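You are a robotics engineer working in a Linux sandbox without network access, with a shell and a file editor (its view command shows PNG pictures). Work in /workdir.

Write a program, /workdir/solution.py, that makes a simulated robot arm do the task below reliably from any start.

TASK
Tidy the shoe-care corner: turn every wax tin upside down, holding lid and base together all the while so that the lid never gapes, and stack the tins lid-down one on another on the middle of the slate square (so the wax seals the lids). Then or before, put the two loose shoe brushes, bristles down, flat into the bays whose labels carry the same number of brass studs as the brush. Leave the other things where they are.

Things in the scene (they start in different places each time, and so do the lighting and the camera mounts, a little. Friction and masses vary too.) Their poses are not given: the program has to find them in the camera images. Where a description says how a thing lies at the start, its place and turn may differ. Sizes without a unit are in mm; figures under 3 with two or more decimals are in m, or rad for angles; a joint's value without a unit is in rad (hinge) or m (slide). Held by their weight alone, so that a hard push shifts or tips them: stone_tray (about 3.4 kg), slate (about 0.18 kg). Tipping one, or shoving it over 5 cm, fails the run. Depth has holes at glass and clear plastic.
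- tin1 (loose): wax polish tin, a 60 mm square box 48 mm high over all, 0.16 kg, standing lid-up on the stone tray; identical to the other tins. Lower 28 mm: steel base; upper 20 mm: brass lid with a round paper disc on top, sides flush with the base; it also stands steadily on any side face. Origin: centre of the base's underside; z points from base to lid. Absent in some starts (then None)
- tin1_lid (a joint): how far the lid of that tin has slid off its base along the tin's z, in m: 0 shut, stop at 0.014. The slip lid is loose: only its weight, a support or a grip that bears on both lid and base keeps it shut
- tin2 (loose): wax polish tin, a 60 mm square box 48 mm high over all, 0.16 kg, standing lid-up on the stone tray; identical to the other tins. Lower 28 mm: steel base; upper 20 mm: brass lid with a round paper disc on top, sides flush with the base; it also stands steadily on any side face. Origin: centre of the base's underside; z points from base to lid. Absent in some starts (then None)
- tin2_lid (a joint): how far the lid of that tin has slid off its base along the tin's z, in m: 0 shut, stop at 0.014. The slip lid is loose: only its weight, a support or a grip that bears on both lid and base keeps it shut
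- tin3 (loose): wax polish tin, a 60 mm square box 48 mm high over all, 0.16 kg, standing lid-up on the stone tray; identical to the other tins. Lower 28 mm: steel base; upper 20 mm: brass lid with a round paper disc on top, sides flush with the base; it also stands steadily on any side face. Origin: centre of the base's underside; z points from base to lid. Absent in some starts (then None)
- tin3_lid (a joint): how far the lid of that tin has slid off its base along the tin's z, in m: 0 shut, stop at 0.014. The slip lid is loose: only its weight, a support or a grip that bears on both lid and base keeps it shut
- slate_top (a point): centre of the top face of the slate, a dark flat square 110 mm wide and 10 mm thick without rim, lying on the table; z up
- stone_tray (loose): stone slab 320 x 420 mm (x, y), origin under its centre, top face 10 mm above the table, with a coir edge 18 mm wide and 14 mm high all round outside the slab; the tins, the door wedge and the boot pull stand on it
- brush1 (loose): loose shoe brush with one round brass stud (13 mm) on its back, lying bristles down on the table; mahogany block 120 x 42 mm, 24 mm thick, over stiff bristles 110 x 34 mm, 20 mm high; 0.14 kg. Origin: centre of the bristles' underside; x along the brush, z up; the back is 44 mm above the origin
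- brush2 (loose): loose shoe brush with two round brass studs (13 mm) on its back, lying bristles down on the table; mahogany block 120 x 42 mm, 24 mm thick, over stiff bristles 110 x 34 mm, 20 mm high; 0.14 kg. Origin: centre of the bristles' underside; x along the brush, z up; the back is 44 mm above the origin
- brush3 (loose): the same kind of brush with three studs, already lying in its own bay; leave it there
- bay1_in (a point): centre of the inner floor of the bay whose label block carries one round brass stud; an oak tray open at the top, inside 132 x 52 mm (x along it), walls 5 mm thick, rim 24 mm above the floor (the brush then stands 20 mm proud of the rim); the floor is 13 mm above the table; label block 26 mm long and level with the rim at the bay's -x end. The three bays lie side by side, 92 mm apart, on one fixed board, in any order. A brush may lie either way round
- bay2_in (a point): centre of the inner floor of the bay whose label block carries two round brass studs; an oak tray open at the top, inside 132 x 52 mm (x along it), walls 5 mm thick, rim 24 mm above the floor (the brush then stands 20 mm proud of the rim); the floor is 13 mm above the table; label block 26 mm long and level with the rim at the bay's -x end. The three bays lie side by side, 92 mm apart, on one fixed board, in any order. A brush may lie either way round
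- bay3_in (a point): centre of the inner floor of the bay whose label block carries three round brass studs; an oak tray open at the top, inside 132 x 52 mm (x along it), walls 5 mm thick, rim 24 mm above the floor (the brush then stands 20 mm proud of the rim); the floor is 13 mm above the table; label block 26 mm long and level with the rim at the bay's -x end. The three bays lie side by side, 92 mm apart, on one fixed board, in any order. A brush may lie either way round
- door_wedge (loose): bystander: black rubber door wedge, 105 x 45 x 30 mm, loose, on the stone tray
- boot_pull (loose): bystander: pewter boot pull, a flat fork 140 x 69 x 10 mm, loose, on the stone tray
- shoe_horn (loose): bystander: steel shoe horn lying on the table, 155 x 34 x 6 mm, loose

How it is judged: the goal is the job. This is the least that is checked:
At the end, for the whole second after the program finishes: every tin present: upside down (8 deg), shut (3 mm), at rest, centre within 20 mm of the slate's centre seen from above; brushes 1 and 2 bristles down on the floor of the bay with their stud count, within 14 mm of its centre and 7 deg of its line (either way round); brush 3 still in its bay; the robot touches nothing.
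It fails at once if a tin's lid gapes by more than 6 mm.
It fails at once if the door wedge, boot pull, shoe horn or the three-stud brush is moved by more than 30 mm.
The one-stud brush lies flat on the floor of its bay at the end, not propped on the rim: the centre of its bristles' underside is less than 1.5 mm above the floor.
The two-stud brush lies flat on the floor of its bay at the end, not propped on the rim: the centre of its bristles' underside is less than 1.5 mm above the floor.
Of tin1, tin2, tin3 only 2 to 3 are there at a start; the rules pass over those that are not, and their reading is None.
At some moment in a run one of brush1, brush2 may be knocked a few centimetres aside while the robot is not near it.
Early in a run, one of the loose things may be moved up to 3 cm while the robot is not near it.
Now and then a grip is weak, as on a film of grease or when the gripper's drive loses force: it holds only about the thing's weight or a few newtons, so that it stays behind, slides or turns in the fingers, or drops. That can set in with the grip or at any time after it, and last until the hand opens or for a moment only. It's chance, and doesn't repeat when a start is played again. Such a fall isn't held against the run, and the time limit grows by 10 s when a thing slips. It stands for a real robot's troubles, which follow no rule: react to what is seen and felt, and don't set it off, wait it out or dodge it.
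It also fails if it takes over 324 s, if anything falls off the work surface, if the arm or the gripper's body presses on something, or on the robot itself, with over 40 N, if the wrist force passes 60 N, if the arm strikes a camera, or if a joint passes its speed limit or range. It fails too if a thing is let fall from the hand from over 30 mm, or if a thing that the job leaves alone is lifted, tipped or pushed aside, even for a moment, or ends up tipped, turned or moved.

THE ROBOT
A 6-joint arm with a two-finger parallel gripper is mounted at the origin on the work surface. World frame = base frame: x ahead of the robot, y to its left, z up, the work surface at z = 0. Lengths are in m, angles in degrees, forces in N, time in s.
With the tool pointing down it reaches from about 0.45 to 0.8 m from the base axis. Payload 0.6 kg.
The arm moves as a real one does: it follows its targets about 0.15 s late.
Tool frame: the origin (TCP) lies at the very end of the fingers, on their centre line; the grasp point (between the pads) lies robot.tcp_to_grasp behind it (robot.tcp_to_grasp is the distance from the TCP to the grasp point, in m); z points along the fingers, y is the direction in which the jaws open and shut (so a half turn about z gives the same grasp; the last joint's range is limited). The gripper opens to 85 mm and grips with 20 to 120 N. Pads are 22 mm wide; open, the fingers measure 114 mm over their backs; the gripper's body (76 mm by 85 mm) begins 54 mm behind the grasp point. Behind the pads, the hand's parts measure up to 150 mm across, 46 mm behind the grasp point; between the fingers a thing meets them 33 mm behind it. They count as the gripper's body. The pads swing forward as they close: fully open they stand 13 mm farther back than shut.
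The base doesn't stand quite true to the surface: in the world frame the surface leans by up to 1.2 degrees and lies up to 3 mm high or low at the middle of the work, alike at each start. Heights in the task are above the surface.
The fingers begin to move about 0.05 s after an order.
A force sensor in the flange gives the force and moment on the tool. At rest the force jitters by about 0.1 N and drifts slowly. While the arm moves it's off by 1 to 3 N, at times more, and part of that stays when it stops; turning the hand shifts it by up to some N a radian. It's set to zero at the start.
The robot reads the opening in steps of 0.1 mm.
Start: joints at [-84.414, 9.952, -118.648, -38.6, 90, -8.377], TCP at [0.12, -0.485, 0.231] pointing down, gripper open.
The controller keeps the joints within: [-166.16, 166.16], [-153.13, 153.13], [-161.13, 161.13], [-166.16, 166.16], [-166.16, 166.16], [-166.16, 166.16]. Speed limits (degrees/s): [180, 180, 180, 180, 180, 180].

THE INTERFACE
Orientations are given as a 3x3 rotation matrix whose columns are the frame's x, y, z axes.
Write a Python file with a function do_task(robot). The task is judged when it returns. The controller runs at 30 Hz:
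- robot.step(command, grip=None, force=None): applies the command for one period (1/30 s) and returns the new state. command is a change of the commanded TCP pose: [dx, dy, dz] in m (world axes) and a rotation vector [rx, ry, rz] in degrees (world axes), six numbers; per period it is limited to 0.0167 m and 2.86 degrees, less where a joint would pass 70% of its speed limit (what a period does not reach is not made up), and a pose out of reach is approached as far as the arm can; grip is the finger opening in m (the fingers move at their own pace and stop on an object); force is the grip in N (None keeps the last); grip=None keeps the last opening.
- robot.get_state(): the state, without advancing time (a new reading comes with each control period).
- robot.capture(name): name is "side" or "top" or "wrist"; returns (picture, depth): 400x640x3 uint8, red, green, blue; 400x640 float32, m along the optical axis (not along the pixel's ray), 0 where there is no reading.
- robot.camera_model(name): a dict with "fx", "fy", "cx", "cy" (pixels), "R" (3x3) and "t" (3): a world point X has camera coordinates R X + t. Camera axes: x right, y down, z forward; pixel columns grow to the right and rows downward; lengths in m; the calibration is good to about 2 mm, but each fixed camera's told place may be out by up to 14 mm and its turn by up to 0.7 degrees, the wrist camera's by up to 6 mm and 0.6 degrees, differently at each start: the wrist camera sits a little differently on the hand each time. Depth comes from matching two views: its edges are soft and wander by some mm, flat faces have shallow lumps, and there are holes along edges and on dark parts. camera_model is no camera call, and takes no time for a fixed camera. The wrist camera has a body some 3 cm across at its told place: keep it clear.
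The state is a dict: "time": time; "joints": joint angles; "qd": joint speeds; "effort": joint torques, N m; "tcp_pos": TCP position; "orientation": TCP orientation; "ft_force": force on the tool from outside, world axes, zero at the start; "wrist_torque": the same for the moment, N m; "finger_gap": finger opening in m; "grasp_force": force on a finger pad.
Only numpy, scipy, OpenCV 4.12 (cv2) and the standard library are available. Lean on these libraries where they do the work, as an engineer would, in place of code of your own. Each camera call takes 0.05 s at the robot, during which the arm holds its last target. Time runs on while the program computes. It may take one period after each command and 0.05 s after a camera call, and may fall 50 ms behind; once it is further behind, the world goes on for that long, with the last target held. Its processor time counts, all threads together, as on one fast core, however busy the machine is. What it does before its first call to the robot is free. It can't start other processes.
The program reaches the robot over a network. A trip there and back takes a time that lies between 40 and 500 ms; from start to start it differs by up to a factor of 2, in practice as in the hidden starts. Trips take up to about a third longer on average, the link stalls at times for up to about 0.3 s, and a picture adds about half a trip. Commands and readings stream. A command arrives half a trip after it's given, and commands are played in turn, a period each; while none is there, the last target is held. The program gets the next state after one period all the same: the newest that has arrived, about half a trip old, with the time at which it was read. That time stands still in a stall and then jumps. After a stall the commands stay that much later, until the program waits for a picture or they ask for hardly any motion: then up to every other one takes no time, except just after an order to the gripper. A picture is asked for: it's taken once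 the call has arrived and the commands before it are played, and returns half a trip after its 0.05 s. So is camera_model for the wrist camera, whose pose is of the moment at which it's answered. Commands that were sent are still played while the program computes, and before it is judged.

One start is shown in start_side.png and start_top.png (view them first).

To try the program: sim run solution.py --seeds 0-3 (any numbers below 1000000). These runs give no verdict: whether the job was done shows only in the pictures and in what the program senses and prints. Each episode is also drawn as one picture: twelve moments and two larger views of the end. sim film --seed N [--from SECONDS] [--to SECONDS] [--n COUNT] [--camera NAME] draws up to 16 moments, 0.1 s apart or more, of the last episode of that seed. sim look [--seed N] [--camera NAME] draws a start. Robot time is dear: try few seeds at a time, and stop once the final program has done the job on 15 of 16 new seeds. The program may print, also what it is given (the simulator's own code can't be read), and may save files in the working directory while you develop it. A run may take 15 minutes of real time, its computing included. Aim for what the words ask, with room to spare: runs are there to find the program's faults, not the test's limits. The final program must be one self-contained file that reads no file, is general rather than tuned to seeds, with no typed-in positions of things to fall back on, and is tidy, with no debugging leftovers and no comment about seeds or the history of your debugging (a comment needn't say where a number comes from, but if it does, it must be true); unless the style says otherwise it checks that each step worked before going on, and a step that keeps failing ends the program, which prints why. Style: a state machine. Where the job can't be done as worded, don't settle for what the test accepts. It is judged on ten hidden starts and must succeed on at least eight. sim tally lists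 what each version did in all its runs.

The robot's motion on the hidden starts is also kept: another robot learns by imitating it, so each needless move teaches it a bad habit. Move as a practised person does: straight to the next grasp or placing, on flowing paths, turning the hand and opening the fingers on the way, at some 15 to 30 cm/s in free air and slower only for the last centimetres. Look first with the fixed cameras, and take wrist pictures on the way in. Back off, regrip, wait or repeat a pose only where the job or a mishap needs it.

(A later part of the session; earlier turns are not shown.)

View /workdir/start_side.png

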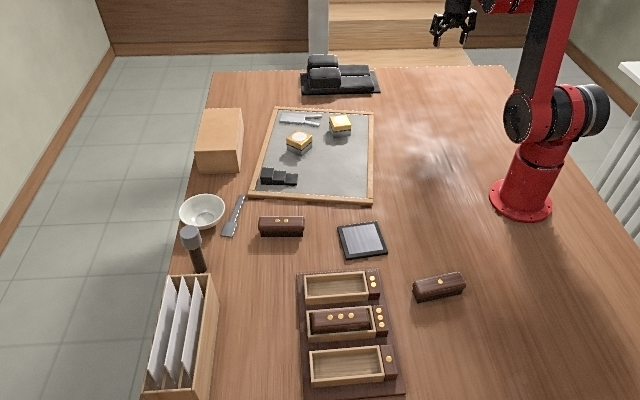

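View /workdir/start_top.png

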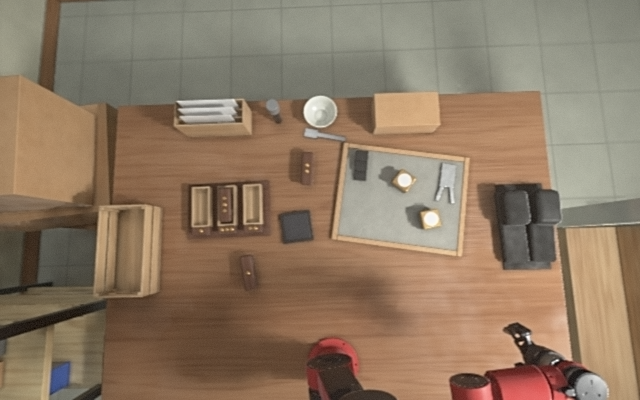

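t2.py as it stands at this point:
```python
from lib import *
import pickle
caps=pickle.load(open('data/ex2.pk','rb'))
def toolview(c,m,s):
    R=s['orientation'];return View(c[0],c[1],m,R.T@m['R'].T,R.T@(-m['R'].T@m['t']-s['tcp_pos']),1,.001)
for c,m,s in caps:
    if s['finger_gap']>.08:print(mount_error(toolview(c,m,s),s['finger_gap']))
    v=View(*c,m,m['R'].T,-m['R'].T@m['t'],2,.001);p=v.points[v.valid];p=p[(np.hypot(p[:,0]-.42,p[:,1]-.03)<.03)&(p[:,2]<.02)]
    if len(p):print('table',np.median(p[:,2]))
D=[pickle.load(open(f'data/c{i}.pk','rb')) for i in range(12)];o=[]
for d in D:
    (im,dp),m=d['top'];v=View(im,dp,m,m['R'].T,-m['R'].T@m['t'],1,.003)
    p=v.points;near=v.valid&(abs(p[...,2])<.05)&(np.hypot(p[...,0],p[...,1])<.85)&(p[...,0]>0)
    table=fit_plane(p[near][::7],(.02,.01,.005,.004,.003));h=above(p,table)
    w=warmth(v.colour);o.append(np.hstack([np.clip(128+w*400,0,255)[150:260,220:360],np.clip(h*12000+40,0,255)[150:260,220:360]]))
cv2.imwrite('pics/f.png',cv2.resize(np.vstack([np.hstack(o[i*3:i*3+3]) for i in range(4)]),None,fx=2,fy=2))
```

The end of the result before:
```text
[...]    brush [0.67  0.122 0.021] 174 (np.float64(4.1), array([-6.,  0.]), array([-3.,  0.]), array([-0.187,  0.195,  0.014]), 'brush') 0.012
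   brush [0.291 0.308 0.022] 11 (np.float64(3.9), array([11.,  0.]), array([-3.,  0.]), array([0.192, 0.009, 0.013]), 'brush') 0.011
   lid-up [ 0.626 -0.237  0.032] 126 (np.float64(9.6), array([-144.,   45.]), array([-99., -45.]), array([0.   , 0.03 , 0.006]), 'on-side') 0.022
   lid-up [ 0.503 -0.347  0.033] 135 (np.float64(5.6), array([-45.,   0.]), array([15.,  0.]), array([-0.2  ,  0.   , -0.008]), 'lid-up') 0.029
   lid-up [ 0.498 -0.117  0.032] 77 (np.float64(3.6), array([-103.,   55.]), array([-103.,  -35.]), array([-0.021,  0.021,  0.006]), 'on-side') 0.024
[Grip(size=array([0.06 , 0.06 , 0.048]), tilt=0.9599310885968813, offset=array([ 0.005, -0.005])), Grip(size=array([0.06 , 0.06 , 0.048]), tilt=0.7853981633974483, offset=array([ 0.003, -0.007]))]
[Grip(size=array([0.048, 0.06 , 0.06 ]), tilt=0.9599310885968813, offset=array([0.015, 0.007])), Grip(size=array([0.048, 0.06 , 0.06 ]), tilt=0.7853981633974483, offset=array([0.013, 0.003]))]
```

```bash
cd /workdir; time sim run dev.py --seeds 1
```

```text
seed 1: ran (59.93 s, 0.57 s of it while the program computed)
  peaks (forces smoothed over 0.04 s; joint_speed as a share of its limit): {'wrist_N': 7.07, 'joint_speed': 0.56}
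  printed:
    26.8 s: the tin has to be taken from another side
    Done: the brushes lie in their bays and the tins are stacked lid-down on the slate.
    data/r15073399.pk
      0.0 survey 
      0.4 read_board Board(centre=array([0.4946, 0.4012, 0.0147]), yaw=np.float64(-0.05784318993047253), labels=(2, 3, 1)) table [ 0.0079  0.0001 -0.0025]
      5.1 approach brush [317.4 343.9  20.5] yaw 8.2 lean 0.4 s2 | [317.4 343.9  24.5] 8 0 -> [489.3 309.3  40.7] -3 0 cost 1.1
      6.4 grasp gap 41.2 f 36 err [0.5 0.7 0.8]
      7.9 carry gap 41.2..41.2 fmin 38 zmax 0.088
      9.4 check_hold d [3.3 0.1] turn 0.0
      9.7 set_down dz [ 0.7  0.4 -0.9] F 8.3
     11.4 verify brush [493.1 309.1  35. ] yaw 177.2 lean 0.5 s2 off [ 3.8 -0.2 -1.7]
     12.5 approach brush [706.7  18.6  24.5] yaw 5.7 lean 0.2 s1 | [706.7  18.6  28.5] 6 0 -> [499.9 493.   40.7] -3 0 cost 2.4
     14.6 grasp gap 41.2 f 35 err [0.5 0.  0.9]
     16.0 carry gap 41.1..41.1 fmin 38 zmax 0.124
     18.9 check_hold d [4.8 1.1] turn 0.0
     19.1 set_down dz [ 0.4  0.4 -0.8] F 5.9
     20.8 verify brush [504.1 492.1  34.4] yaw 176.3 lean 0.3 s1 off [ 4.2 -0.9 -2.4]
     21.9 choose 
     21.9 find_slate [0.5642 0.1285 0.0106] table [ 0.004  -0.0033 -0.001 ]
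     23.9 approach lid-up [ 426.8 -400.    31.7] yaw 174.4 lean 0.5 s0 | [ 427.3 -394.9   26.6] 84 55 -> [ 405.1 -383.9   32.5] 84 -35 cost 2.7
     26.8 approach lid-up [ 427.7 -402.9   35.1] yaw 84.3 lean 0.5 s0 | [ 428.2 -397.7   29.9] 84 55 -> [ 427.2 -378.    35.9] 84 -35 cost 1.7
     29.2 grasp gap 59.3 f 57 err [ 0.1 -0.5  0.5]
     30.4 carry gap 59.2..59.6 fmin 33 zmax 0.081
     32.5 check_hold d [-0.9  1.7] turn 0.0
     32.7 set_down dz [ 0.4 -0.7  1.8] F 8.5
     33.9 approach on-side [ 428.4 -377.1   40.6] yaw 83.9 lean 1.0 s0 | [ 430.  -362.    47.3] 84 55 -> [570.8 127.7  19.4] -7 -35 cost 2.6
     36.4 grasp gap 59.3 f 56 err [ 0.1 -0.5  0.5]
     37.6 carry gap 59.3..59.3 fmin 56 zmax 0.081
     40.5 check_hold d [-2.4  1.7] turn 0.0
     40.8 set_down dz [0.4 0.2 2.4] F 4.1
     41.8 verify lid-down [568.5 127.7  34.8] yaw 172.8 lean 0.5 s0 off [ 4.3 -0.8  0.3]
     43.0 approach lid-up [ 563.3 -311.6   34.3] yaw 67.2 lean 0.4 s0 | [ 565.3 -306.8   29.1] 67 55 -> [ 540.1 -295.1   35. ] 67 -35 cost 1.8
     45.8 grasp gap 59.3 f 60 err [ 0.3 -0.7  0.7]
     47.2 carry gap 59.3..59.3 fmin 60 zmax 0.080
     49.1 check_hold d [-0.9  0.3] turn 0.0
     49.3 set_down dz [ 0.6 -0.6  3.7] F 8.6
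     50.3 approach on-side [ 542.3 -292.    40.5] yaw 66.8 lean 0.5 s0 | [ 548.3 -278.    47.1] 67 55 -> [565.3 135.1  67.4] 83 -35 cost 1.8
     52.6 grasp gap 59.3 f 59 err [ 0.2 -0.6  0.6]
     53.8 carry gap 59.3..59.3 fmin 60 zmax 0.099
     56.0 check_hold d [-0.9  1. ] turn 0.0
     56.2 set_down dz [1.2 0.1 2.8] F 9.3
     57.3 verify lid-down [565.5 132.6  82.5] yaw 82.2 lean 0.4 s0 off [ 1.   4.1 -0. ]
     58.5 choose 
     58.5 final_check 
seed 1 drawn, picture: /workdir/pics/film_15_1.png
1 run

real	0m51.579s
user	0m0.031s
sys	0m0.011s
```

View /workdir/pics/film_15_1.png

```bash
cd /workdir; cat > sheet.py <<'E'
import sys,pickle,cv2,numpy as np
r=pickle.load(open(sys.argv[1],'rb'));sel=sys.argv[2].split(',') if len(sys.argv)>2 else None
o=[]
for k,(n,(im,d),s,m,st) in enumerate(r['caps']):
    if (sel is None and n=='wrist' and k>1) or (sel and (st in sel or str(k) in sel)):
        I=cv2.resize(im[...,::-1],(480,300),interpolation=cv2.INTER_AREA) if not sel else im[...,::-1].copy();cv2.putText(I,f"{k} {st} {s['time']:.1f}",(3,14),0,.5,(0,255,255),1);o.append(I)
w=3 if sel else 4
while len(o)%w:o.append(o[0]*0)
cv2.imwrite('pics/f.png',np.vstack([np.hstack(o[i:i+w]) for i in range(0,len(o),w)]))
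E
python3 sheet.py data/r15073399.pk
```

View /workdir/pics/f.png

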